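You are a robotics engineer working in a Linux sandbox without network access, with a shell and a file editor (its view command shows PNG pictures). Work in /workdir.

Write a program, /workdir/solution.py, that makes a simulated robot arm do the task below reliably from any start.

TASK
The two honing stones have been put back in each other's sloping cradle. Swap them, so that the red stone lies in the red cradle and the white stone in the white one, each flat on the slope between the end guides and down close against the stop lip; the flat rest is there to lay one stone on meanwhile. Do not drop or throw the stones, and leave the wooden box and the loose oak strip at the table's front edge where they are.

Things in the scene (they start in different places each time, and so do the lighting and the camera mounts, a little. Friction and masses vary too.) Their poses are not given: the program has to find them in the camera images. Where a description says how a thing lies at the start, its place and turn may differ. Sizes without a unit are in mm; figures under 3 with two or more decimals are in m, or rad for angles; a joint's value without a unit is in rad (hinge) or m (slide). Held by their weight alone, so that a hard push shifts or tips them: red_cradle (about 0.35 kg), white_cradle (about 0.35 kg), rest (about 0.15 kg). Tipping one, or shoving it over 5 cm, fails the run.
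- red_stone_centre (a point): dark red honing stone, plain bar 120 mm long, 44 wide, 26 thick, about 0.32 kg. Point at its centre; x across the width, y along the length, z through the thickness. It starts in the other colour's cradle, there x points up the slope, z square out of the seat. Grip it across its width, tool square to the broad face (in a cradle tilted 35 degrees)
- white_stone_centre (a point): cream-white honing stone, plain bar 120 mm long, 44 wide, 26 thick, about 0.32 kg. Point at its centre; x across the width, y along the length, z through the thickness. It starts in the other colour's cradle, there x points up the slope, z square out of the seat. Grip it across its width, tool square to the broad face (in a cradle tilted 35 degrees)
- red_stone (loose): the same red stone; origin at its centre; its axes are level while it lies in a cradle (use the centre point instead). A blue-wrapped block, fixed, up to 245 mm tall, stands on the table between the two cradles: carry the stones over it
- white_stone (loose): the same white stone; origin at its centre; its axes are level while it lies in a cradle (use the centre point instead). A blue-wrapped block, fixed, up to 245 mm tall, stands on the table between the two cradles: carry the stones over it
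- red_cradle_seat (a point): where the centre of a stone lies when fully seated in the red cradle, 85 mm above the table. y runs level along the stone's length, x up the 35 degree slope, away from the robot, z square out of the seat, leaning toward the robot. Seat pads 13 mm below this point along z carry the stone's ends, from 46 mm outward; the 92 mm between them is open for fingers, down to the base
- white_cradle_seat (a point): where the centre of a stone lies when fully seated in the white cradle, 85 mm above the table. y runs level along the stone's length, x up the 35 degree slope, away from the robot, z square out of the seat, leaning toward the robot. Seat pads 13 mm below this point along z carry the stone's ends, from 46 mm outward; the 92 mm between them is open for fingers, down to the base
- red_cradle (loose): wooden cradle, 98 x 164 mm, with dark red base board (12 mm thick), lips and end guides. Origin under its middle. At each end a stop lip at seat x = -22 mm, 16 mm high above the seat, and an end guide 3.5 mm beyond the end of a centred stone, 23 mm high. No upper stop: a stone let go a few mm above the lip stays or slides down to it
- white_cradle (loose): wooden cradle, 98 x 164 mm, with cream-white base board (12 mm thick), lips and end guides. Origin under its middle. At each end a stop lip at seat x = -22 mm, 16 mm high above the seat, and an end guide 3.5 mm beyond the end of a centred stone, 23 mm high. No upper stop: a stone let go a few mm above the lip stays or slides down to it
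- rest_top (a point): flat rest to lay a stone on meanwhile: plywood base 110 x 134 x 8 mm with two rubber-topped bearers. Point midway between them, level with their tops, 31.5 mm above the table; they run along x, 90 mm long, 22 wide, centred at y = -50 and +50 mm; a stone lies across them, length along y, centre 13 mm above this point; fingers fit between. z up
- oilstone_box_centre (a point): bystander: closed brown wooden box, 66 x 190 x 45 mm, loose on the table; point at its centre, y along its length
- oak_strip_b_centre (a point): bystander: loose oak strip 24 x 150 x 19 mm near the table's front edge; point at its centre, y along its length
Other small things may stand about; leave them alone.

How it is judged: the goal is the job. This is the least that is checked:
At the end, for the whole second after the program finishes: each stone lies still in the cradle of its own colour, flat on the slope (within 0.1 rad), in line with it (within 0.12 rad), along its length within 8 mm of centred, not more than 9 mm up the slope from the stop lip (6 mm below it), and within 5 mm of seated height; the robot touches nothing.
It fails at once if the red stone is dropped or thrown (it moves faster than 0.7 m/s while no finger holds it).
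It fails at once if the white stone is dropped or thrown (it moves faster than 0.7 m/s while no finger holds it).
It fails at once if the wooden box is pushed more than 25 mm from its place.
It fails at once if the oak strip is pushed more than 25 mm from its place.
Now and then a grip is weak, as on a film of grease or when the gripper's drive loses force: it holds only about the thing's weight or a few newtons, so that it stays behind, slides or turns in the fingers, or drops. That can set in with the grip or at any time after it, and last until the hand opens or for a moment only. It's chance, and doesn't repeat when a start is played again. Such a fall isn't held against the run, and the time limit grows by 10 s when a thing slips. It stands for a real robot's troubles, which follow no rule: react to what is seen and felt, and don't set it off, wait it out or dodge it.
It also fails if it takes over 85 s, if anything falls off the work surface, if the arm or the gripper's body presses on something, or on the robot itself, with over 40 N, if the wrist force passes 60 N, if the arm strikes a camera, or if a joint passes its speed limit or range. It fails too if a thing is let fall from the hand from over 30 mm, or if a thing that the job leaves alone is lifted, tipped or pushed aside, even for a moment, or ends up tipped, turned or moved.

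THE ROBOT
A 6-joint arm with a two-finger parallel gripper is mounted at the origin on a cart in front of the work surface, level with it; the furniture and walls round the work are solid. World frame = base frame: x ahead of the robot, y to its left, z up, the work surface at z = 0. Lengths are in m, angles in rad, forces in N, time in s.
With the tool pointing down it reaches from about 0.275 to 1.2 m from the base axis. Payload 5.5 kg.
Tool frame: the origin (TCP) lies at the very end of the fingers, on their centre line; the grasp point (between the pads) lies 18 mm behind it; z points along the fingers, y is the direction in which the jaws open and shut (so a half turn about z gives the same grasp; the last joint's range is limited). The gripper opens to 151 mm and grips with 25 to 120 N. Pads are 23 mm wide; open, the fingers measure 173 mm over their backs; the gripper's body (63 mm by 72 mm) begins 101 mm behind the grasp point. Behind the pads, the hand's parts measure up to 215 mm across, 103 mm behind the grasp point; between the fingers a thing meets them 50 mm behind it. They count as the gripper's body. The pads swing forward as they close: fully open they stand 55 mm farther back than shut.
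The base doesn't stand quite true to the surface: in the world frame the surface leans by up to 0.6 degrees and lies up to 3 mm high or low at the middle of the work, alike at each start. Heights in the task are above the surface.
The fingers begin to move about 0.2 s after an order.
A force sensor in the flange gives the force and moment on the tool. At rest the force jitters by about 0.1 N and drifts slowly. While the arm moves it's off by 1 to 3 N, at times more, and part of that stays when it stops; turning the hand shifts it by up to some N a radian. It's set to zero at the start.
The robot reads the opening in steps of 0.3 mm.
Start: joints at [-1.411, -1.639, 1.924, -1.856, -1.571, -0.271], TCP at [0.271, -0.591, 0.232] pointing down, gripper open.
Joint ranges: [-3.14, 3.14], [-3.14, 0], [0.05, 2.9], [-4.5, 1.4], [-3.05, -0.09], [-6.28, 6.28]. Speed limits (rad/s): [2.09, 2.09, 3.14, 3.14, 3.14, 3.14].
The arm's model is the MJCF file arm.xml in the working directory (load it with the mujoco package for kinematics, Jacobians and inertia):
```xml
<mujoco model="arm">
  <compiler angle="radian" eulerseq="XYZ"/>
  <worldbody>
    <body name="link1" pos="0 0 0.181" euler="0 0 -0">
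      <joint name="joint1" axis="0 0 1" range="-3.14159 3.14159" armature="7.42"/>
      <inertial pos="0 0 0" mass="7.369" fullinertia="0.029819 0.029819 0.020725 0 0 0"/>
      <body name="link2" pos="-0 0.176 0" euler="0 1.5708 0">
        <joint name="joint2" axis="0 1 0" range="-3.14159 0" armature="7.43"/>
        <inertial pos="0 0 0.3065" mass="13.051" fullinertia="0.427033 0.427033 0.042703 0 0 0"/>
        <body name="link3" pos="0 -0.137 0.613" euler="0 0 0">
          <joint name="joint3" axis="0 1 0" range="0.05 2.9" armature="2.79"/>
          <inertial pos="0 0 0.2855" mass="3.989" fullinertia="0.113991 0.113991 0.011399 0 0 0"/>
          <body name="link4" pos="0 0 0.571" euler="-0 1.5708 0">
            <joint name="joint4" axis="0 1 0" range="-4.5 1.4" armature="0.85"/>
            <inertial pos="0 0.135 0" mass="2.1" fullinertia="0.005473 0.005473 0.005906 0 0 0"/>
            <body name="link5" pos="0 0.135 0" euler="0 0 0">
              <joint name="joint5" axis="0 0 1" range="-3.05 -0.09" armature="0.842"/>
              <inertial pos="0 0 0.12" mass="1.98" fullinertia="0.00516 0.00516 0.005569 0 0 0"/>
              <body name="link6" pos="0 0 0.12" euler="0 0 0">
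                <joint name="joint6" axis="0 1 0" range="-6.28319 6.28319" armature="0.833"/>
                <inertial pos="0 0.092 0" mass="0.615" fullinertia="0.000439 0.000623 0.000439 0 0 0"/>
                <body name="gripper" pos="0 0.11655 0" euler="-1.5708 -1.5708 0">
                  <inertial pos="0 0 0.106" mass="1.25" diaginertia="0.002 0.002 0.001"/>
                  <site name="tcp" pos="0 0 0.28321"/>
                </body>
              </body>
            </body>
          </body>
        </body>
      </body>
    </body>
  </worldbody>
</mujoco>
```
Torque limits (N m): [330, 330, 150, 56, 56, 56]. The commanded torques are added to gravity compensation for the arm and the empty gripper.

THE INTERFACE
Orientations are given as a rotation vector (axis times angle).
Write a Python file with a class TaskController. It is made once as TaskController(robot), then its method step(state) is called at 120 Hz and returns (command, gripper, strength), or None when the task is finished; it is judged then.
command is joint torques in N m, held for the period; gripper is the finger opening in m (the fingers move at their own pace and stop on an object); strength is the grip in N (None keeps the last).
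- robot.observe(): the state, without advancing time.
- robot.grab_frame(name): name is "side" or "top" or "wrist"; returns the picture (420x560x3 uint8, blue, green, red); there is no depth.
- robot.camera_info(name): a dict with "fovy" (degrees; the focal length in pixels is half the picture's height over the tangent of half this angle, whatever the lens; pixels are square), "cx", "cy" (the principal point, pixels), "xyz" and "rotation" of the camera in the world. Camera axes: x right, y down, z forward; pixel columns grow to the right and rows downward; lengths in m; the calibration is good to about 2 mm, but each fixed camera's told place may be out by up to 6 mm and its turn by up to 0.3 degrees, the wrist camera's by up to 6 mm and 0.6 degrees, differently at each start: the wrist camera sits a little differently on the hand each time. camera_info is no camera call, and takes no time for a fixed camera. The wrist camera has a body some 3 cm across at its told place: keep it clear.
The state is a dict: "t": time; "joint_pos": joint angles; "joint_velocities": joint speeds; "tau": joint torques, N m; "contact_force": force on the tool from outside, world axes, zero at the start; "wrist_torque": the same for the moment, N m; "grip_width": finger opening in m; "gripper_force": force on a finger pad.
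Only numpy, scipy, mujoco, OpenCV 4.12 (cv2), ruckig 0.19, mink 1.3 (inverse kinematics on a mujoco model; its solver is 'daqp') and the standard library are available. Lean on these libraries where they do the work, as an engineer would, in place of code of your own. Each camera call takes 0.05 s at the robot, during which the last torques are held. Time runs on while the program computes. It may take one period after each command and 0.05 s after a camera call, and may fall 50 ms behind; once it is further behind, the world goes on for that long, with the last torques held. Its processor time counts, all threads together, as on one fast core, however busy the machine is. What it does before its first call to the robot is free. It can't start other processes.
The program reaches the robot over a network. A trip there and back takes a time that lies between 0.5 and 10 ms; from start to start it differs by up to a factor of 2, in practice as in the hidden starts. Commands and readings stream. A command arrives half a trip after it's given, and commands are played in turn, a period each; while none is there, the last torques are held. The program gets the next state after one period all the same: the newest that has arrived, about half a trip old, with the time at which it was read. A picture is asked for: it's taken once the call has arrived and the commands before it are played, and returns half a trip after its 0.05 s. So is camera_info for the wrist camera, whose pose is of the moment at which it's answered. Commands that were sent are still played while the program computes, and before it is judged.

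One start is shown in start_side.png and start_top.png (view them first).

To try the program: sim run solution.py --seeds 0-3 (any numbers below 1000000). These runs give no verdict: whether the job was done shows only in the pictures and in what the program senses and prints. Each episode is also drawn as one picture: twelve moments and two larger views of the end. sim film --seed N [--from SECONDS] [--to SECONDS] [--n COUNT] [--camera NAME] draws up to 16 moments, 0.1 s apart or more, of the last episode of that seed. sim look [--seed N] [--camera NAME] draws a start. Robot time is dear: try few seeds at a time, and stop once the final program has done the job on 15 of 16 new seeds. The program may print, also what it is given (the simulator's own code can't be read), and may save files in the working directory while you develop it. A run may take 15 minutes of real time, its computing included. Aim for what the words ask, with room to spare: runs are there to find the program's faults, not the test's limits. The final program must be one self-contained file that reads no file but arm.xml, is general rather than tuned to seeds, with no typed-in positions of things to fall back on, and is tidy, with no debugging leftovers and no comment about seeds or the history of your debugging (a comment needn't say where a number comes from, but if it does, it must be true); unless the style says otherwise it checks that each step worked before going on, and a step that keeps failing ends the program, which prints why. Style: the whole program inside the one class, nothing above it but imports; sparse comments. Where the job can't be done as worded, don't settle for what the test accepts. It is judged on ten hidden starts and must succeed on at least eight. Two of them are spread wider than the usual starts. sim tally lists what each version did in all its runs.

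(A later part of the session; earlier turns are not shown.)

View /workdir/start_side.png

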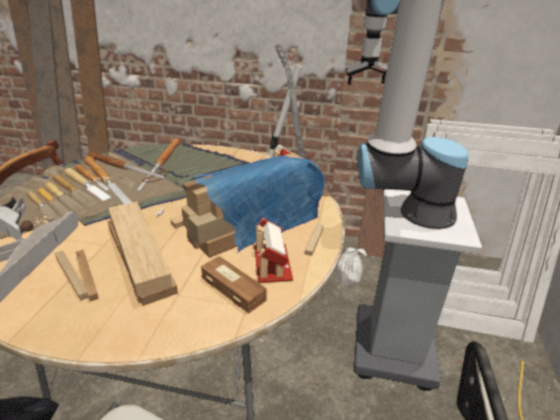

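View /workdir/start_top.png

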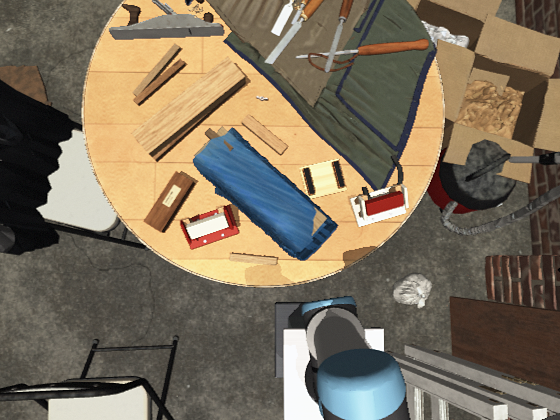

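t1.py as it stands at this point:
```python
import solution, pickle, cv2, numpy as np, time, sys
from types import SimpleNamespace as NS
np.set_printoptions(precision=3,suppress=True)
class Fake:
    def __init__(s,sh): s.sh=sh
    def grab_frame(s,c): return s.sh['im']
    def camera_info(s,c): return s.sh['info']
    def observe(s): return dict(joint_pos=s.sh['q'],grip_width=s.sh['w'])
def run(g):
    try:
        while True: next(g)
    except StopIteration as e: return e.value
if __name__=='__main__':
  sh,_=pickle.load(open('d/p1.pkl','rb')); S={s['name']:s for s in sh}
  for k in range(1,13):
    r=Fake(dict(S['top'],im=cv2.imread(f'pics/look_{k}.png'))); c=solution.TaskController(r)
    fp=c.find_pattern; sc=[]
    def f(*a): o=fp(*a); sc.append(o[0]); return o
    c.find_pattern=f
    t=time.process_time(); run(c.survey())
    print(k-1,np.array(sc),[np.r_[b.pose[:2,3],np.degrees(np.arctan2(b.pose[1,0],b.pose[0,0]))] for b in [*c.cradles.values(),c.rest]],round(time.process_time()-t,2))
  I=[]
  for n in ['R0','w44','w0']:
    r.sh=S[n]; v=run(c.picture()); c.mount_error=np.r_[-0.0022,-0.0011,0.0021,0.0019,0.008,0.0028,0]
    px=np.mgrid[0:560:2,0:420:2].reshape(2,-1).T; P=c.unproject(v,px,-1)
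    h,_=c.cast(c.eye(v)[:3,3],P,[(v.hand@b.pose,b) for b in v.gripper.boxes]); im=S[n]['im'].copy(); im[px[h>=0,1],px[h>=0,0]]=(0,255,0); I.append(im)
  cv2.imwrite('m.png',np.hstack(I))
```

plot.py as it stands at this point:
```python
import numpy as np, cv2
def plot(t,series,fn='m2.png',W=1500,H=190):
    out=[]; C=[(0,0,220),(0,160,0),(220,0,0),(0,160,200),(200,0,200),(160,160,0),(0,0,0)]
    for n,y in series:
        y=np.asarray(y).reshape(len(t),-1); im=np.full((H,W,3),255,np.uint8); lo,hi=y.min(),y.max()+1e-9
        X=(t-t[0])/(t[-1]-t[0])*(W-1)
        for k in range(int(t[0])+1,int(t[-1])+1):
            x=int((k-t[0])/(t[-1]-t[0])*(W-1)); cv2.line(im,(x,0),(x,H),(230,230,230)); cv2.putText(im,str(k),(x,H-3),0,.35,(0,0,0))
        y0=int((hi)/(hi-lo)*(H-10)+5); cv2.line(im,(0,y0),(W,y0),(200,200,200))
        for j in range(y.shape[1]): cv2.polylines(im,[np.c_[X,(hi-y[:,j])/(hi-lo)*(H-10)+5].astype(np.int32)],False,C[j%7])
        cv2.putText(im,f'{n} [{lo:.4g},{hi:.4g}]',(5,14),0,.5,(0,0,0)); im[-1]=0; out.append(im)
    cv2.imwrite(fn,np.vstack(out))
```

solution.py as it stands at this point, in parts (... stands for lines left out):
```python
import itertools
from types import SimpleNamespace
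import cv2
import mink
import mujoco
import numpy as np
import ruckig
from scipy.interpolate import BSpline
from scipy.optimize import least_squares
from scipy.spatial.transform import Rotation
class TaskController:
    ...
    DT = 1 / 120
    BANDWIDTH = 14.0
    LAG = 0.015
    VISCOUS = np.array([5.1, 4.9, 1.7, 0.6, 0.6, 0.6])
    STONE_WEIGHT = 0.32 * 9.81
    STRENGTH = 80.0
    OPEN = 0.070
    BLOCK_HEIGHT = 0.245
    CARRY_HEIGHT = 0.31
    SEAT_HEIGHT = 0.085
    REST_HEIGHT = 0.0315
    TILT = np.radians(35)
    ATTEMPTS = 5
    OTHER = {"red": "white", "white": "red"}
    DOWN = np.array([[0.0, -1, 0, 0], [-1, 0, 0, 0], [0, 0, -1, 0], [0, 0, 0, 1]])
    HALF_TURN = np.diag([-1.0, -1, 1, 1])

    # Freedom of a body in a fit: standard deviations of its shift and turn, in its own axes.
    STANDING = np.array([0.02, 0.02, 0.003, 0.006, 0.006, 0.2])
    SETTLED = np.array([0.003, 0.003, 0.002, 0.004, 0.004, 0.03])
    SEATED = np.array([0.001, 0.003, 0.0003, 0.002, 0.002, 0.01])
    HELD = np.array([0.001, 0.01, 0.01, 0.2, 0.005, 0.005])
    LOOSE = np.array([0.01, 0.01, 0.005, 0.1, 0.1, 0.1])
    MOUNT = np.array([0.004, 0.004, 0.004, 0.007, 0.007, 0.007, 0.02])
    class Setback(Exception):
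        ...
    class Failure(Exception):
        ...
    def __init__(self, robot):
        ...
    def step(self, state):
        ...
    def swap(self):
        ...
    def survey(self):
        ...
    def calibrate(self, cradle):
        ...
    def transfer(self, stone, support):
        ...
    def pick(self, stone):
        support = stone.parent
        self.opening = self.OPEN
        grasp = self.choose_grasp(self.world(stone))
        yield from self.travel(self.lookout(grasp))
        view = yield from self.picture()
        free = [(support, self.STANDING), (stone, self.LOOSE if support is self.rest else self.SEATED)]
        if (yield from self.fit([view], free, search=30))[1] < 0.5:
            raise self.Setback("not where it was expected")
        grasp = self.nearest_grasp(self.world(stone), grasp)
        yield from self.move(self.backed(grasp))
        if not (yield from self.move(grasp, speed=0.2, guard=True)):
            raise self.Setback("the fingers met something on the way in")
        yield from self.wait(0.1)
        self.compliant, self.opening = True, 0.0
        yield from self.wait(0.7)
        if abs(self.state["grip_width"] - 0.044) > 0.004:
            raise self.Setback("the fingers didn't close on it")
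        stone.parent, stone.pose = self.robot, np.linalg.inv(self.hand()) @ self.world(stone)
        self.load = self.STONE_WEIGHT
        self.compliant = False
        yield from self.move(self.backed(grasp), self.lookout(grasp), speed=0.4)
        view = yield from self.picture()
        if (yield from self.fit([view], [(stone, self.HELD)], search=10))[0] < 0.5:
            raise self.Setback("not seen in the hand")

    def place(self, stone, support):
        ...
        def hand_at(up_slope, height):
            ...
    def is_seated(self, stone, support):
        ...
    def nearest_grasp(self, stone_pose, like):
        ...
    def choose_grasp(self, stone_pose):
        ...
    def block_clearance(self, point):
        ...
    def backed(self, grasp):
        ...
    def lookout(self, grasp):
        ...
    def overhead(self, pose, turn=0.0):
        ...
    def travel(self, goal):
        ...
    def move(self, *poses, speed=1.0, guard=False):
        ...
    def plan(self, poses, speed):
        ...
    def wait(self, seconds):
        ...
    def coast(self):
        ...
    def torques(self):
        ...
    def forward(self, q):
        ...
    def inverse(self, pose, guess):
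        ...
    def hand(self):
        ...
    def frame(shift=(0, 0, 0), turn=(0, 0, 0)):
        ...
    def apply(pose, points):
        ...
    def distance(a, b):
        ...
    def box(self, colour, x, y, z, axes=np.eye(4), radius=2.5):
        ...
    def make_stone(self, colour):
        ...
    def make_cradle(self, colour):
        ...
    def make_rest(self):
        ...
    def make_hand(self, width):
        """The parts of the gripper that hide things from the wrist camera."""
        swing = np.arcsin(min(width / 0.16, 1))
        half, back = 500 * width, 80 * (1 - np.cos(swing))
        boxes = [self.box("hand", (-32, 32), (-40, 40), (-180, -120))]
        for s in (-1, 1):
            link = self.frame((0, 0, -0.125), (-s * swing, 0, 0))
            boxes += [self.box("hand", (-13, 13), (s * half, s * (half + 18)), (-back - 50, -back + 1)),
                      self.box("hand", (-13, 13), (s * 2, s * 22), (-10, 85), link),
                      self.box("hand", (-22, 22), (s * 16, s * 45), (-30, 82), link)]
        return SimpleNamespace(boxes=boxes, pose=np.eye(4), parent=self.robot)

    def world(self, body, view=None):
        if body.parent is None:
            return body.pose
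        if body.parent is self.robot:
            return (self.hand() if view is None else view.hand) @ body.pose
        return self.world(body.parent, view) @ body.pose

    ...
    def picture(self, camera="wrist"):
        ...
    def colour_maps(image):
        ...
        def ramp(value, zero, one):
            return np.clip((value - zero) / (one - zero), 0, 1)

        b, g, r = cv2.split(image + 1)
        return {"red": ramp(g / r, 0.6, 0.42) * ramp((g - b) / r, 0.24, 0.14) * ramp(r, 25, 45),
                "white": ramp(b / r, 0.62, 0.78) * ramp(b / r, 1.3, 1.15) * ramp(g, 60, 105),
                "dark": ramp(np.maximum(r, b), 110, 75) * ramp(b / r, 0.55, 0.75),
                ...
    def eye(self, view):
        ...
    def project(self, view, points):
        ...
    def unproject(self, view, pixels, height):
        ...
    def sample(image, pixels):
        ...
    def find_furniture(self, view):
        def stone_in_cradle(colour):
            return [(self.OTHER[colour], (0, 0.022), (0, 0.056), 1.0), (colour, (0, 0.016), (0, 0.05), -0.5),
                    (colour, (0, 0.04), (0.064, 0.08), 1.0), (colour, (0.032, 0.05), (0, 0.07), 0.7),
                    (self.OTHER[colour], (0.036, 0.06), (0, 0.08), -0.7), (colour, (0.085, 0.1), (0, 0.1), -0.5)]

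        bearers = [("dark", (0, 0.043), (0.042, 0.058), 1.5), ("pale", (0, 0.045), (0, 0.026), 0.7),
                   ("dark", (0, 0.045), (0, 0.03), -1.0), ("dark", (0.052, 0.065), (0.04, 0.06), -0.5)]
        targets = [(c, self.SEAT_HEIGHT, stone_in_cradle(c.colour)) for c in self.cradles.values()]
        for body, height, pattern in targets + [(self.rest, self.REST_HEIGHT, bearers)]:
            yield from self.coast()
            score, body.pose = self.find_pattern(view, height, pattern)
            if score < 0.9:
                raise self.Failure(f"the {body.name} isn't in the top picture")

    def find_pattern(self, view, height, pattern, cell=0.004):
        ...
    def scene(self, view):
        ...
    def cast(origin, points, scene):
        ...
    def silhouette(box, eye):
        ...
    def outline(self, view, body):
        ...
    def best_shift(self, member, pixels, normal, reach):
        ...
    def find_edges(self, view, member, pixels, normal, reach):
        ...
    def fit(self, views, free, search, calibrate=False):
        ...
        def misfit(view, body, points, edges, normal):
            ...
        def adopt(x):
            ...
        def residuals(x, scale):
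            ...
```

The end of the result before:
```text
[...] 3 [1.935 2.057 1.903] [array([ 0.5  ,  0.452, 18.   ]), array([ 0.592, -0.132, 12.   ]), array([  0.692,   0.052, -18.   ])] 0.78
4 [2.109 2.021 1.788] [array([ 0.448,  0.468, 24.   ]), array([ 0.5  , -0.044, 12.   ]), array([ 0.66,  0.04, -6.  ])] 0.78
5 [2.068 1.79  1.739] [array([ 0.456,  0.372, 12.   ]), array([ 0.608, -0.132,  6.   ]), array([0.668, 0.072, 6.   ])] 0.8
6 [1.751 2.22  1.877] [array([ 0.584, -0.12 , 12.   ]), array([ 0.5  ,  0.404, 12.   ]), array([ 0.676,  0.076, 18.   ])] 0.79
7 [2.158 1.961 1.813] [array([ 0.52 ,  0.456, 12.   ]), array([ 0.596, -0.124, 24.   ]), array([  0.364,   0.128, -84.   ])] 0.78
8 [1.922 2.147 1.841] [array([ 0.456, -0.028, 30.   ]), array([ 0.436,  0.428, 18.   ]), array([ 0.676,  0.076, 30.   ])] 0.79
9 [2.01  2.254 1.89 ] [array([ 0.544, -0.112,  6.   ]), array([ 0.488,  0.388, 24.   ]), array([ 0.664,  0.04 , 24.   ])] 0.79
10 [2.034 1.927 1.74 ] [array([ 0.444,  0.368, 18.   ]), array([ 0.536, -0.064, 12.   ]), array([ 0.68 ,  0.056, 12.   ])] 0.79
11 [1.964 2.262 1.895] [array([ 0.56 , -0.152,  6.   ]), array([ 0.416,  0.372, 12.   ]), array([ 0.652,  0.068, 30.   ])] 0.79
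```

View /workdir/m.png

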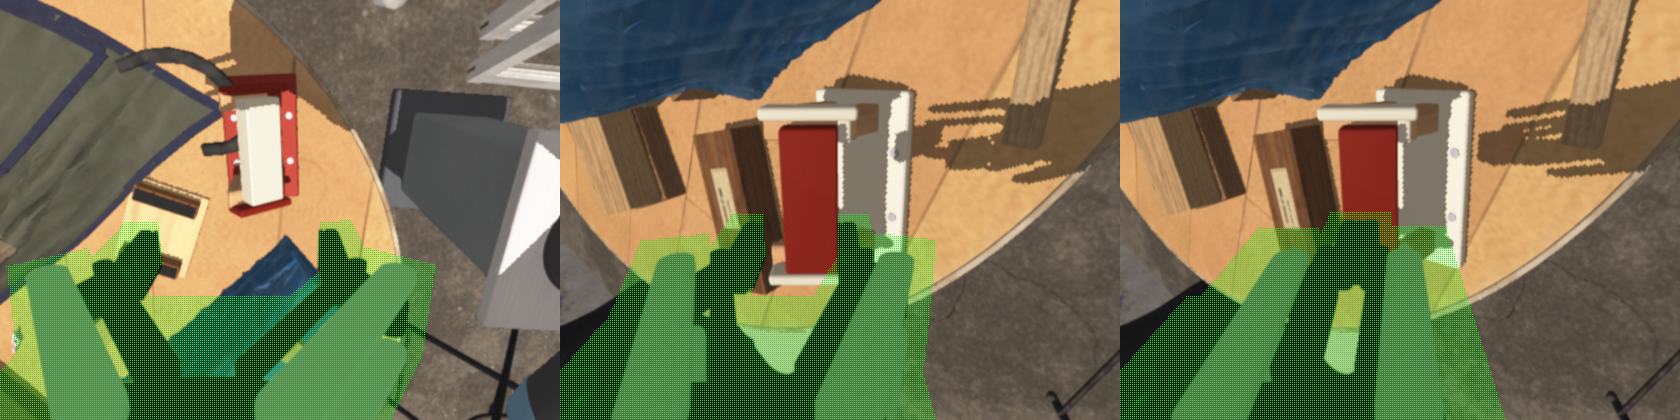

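```bash
cd /workdir; python - <<'E'
s=open('solution.py').read()
s=s.replace('(-32, 32), (-40, 40), (-180, -120)','(-15, 15), (-40, 40), (-180, -128)')
s=s.replace('ramp(b / r, 0.55, 0.75),','ramp(b / r, 0.55, 0.75) * ramp(b / r, 1.7, 1.4),')
s=s.replace('''("dark", (0.052, 0.065), (0.04, 0.06), -0.5)]''','''("dark", (0.052, 0.07), (0.04, 0.06), -1.0),
                   ("dark", (0, 0.045), (0.07, 0.085), -1.0), ("blue", (0, 0.055), (0, 0.065), -2.0)]''')
open('solution.py','w').write(s)
E
python t1.py
cat > wrap.py <<'E'

import pickle as _pk, os as _os, time as _tm
_Base = TaskController
class _Rob:
    def __init__(s, r, o): s.r=r; s.o=o
    def observe(s): return s.r.observe()
    def camera_info(s,c): return s.r.camera_info(c)
    def grab_frame(s,c): return s.r.grab_frame(c)
class TaskController(_Base):
    def __init__(s, robot):
        super().__init__(robot); np.set_printoptions(precision=1,suppress=True,linewidth=200)
        s._id=None; s._n=0
    def step(s, st):
        if s._id is None:
            s._id='d/r%d_%05d'%(_tm.time()%100000,abs(st['joint_pos'].sum()*1e7)%1e5); s._f=open(s._id+'.log','wb'); s._p=open(s._id+'.pkl','wb'); print(s._id)
        o=super().step(st)
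        s._f.write(np.r_[st['t'],(s.forward(s.q-s.LAG*s.qd)-s.hand())[:3,3]*1e3,s.hand()[:3,3],st['joint_velocities'],st['contact_force'],st['wrist_torque'],st['grip_width'],st['gripper_force'],s.compliant,s.load,st['joint_pos']].tobytes()); s._f.flush()
        return o
    def picture(s,camera='wrist'):
        v=yield from super().picture(camera); v.n=s._n; s._n+=1
        _pk.dump(('view',v.n,s.state['t'],dict(v.__dict__,image=v.image.astype(np.uint8),maps=None)),s._p); s._p.flush(); return v
    def fit(s,views,free,*a,**k):
        st=[b.pose for b,_ in free]; t=s.state['t']
        q=yield from super().fit(views,free,*a,**k)
        txt=''
        for (b,_),p,qq in zip(free,st,q):
            ref=p
            if b.parent is s.robot: ref=np.linalg.inv(s.nearest_grasp(np.eye(4),np.linalg.inv(b.pose)))
            elif b.parent is not None: ref=b.parent.seat
            e=np.linalg.inv(ref)@b.pose; 
            if e[0,0]<0: e=e@s.HALF_TURN
            txt+=f" | {getattr(b,'name',None) or b.colour+('@hand' if b.parent is s.robot else '')} {qq:.2f} {e[:3,3]*1e3} {np.degrees(Rotation.from_matrix(e[:3,:3]).as_rotvec())}"
        if len(views)>1 or not k.get('quiet'): print(f"{t:.1f}+{s.state['t']-t:.2f} v{views[-1].n}{txt}")
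        if k.get('calibrate'): print('mount',s.mount_error*1e3)
        for v in views: _pk.dump(('fit',v.n,[s.outline(v,b)[1] for b,_ in free]),s._p)
        s._p.flush()
        return q
E
cat > go.sh <<'E'
cat solution.py wrap.py $2 > dev.py; sim run dev.py --seeds $1
E
cat > show.py <<'E'
import sys,pickle,cv2,numpy as np
from plot import plot
def load(id):
    V={};F={}
    f=open(id+'.pkl','rb')
    while True:
        try: r=pickle.load(f)
        except Exception: break
        if r[0]=='view': V[r[1]]=r
        else: F[r[1]]=r[2]
    return V,F
if __name__=='__main__':
    id=sys.argv[1]; V,F=load(id); I=[]
    sel=eval(sys.argv[2]) if len(sys.argv)>2 else V
    for n in sel:
        r=V[n]; im=r[3]['image'].copy()
        for P,c in zip(F.get(n,[]),[(255,0,0),(0,255,0),(255,255,0)]):
            for p in P: im[int(round(p[1])),int(round(p[0]))]=c
        if r[3]['on_wrist'] and len(sys.argv)<5: im=im[20:380,110:430]
        else: im=cv2.resize(im,(480,360))[:, 80:400]
        im=im.copy(); cv2.putText(im,f'{n} {r[2]:.1f}',(5,20),0,.6,(0,255,0),2); I.append(im)
    while len(I)%6: I.append(I[0]*0)
    cv2.imwrite('m.png',np.vstack([np.hstack(I[r:r+6]) for r in range(0,len(I),6)]))
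    L=np.fromfile(id+'.log').reshape(-1,29)
    if len(sys.argv)>3: a,b=eval(sys.argv[3]); L=L[(L[:,0]>a)&(L[:,0]<b)]
    plot(L[:,0],[('err',L[:,1:4]),('z',L[:,6]),('qd',L[:,7:13]),('F',L[:,13:16]),('Mom',L[:,16:19]),('w',L[:,19]),('gf',np.c_[L[:,20],L[:,21]*20])],H=160)
E
sh go.sh 0
```

```text
0 [2.072 2.286 1.766] [array([ 0.528, -0.124,  6.   ]), array([ 0.444,  0.396, 24.   ]), array([  0.672,   0.016, -18.   ])] 0.88
1 [2.259 1.958 1.538] [array([ 0.444,  0.388, 30.   ]), array([ 0.572, -0.12 , 12.   ]), array([ 0.696,  0.04 , 18.   ])] 0.88
2 [1.815 2.175 1.833] [array([ 0.648, -0.136, 12.   ]), array([ 0.504,  0.448, 12.   ]), array([  0.66 ,   0.056, -12.   ])] 0.87
3 [1.935 2.057 1.817] [array([ 0.5  ,  0.452, 18.   ]), array([ 0.592, -0.132, 12.   ]), array([  0.692,   0.052, -18.   ])] 0.86
4 [2.109 2.021 1.605] [array([ 0.448,  0.468, 24.   ]), array([ 0.5  , -0.044, 12.   ]), array([  0.644,   0.044, -12.   ])] 0.86
5 [2.068 1.79  1.724] [array([ 0.456,  0.372, 12.   ]), array([ 0.608, -0.132,  6.   ]), array([0.668, 0.072, 6.   ])] 0.88
6 [1.751 2.22  1.828] [array([ 0.584, -0.12 , 12.   ]), array([ 0.5  ,  0.404, 12.   ]), array([ 0.676,  0.076, 18.   ])] 0.9
7 [2.158 1.961 1.725] [array([ 0.52 ,  0.456, 12.   ]), array([ 0.596, -0.124, 24.   ]), array([  0.716,   0.096, -12.   ])] 0.89
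8 [1.922 2.147 1.769] [array([ 0.456, -0.028, 30.   ]), array([ 0.436,  0.428, 18.   ]), array([ 0.676,  0.076, 30.   ])] 0.91
9 [2.01  2.254 1.868] [array([ 0.544, -0.112,  6.   ]), array([ 0.488,  0.388, 24.   ]), array([ 0.664,  0.04 , 24.   ])] 0.89
10 [2.034 1.927 1.579] [array([ 0.444,  0.368, 18.   ]), array([ 0.536, -0.064, 12.   ]), array([0.68 , 0.056, 6.   ])] 0.89
11 [1.964 2.262 1.879] [array([ 0.56 , -0.152,  6.   ]), array([ 0.416,  0.372, 12.   ]), array([ 0.652,  0.068, 30.   ])] 0.88
seed 0: stopped at 0.20 s: the program stopped with an error, or used up its computing time (0.2 s)
  peaks (forces smoothed over 0.04 s; joint_speed as a share of its limit): {'wrist_N': 0.19, 'joint_speed': 0.0}
  printed:
    Traceback (most recent call last):
      File "/workdir/dev.py", line 599, in step
        o=super().step(st)
      File "/workdir/dev.py", line 74, in step
        next(self.job)
        ~~~~^^^^^^^^^^
      File "/workdir/dev.py", line 85, in swap
        yield from self.survey()
      File "/workdir/dev.py", line 94, in survey
        view = yield from self.picture("top")
               ^^^^^^^^^^^^^^^^^^^^^^^^^^^^^^
      File "/workdir/dev.py", line 604, in picture
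        _pk.dump(('view',v.n,s.state['t'],dict(v.__dict__,image=v.image.astype(np.uint8),maps=None)),s._p); s._p.flush(); return v
        ~~~~~~~~^^^^^^^^^^^^^^^^^^^^^^^^^^^^^^^^^^^^^^^^^^^^^^^^^^^^^^^^^^^^^^^^^^^^^^^^^^^^^^^^^^^^^^^^^^
    _pickle.PicklingError: Can't pickle <class '__main__.Robot'>: attribute lookup Robot on __main__ failed
    d/r22018_19858
1 run
```

```bash
cd /workdir; sed -i 's/parent=self.robot/parent=self.IN_HAND/; s/parent is self.robot/parent is self.IN_HAND/; s/stone.pose = self.robot,/stone.pose = self.IN_HAND,/; s/^    ATTEMPTS = 5/&\n    IN_HAND = "hand"/; s/(0.052, 0.07), (0.04, 0.06), -1.0/(0.052, 0.065), (0.04, 0.06), -0.5/; s/(0.07, 0.085), -1.0/(0.07, 0.085), -0.5/' solution.py; sed -i 's/s\.robot/s.IN_HAND/g' wrap.py; rm d/r*; sh go.sh 0; python show.py $(ls -t d/r*.log | head -1 | sed s/.log//)
```

View /workdir/m.png

View /workdir/m2.png

```text
seed 0: ran (10.94 s, 1.15 s of it while the program computed)
  peaks (forces smoothed over 0.04 s; joint_speed as a share of its limit): {'wrist_N': 4.65, 'joint_speed': 0.43}
  printed:
    d/r22027_19858
    8.9+0.17 v2 | rest 0.46 [-1.6  2.2 -0.7] [0.  0.  2.3]
    9.1+0.17 v3 | red cradle 0.89 [1.5 2.5 3. ] [ 0.2 -0.2  0.4] | white 0.96 [-0.5  0.9  0.1] [-0.  -0.  -0.1]
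    9.2+0.40 v4 | red cradle 0.89 [-3.9 -3.  -1.9] [ 0.2  0.2 -0.2] | white 0.96 [-0.1  1.   0.2] [-0.  0. -0.] | rest 0.46 [-2.3 -4.7  0.1] [ 0.2  0.2 -0.2]
    mount [-2.9 -3.9  0.4  1.4  9.4  5.  -9.1]
    giving up: the wrist camera's views of the cradle and the rest don't agree
seed 0 drawn, picture: /workdir/pics/film_5_0.png
1 run
```

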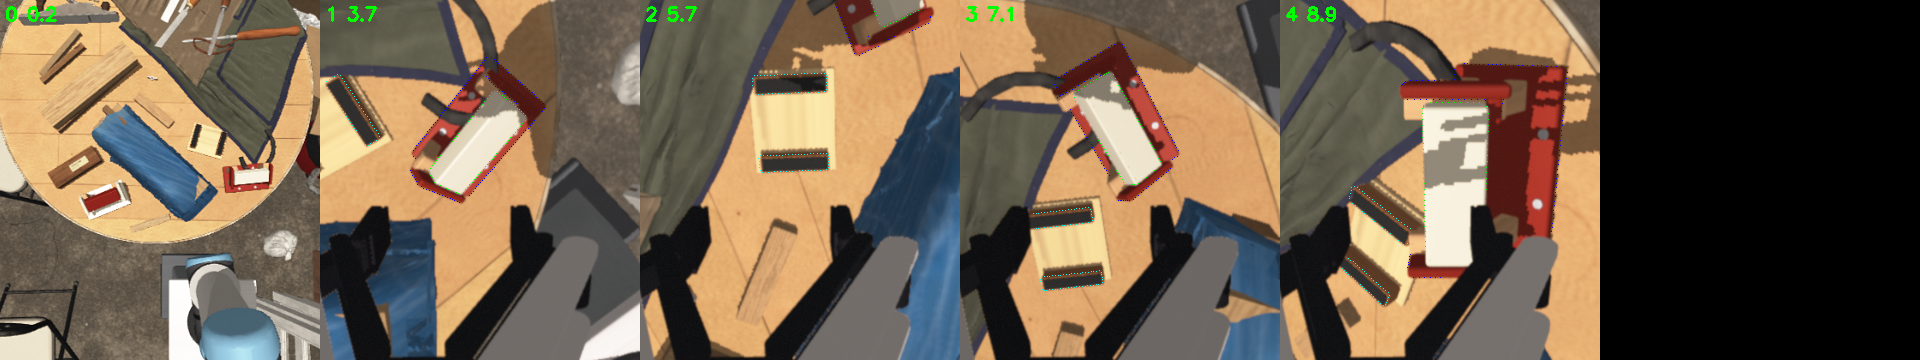

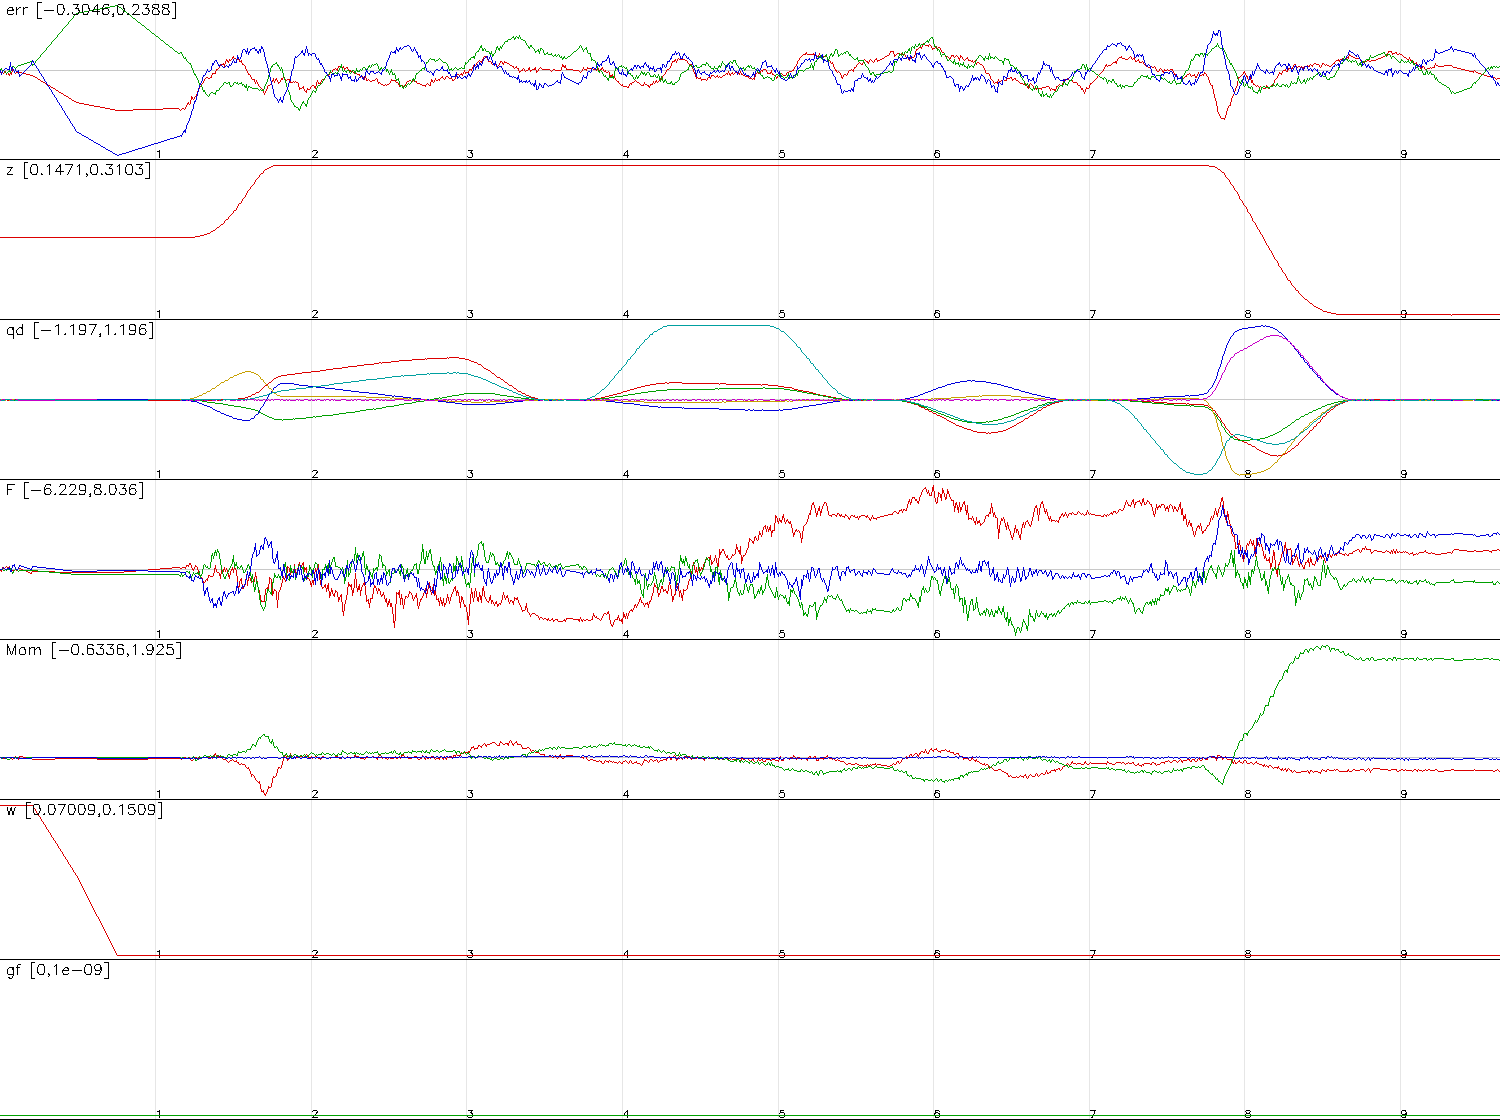

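```bash
cd /workdir; python - <<'E'
from show import *
import solution
V,F=load('d/r22027_19858'); I=[];J=[]
for n,x,y in [(2,210,70),(3,160,200),(4,160,190)]:
    im=V[n][3]['image']; m=solution.TaskController.colour_maps(im.astype(np.float32))['dark']
    z=lambda a:cv2.resize(a[y:y+140,x:x+110],None,fx=5,fy=5,interpolation=cv2.INTER_CUBIC)
    a=z(im); 
    for p in F[n][2]: cv2.circle(a,tuple(((p-[x,y]+.5)*5).astype(int)),2,(0,255,0),-1)
    I.append(a); J.append(z(np.dstack([np.uint8(m*255)]*3)))
cv2.imwrite('m.png',np.vstack([np.hstack(I),np.hstack(J)]))
E
```

View /workdir/m.png

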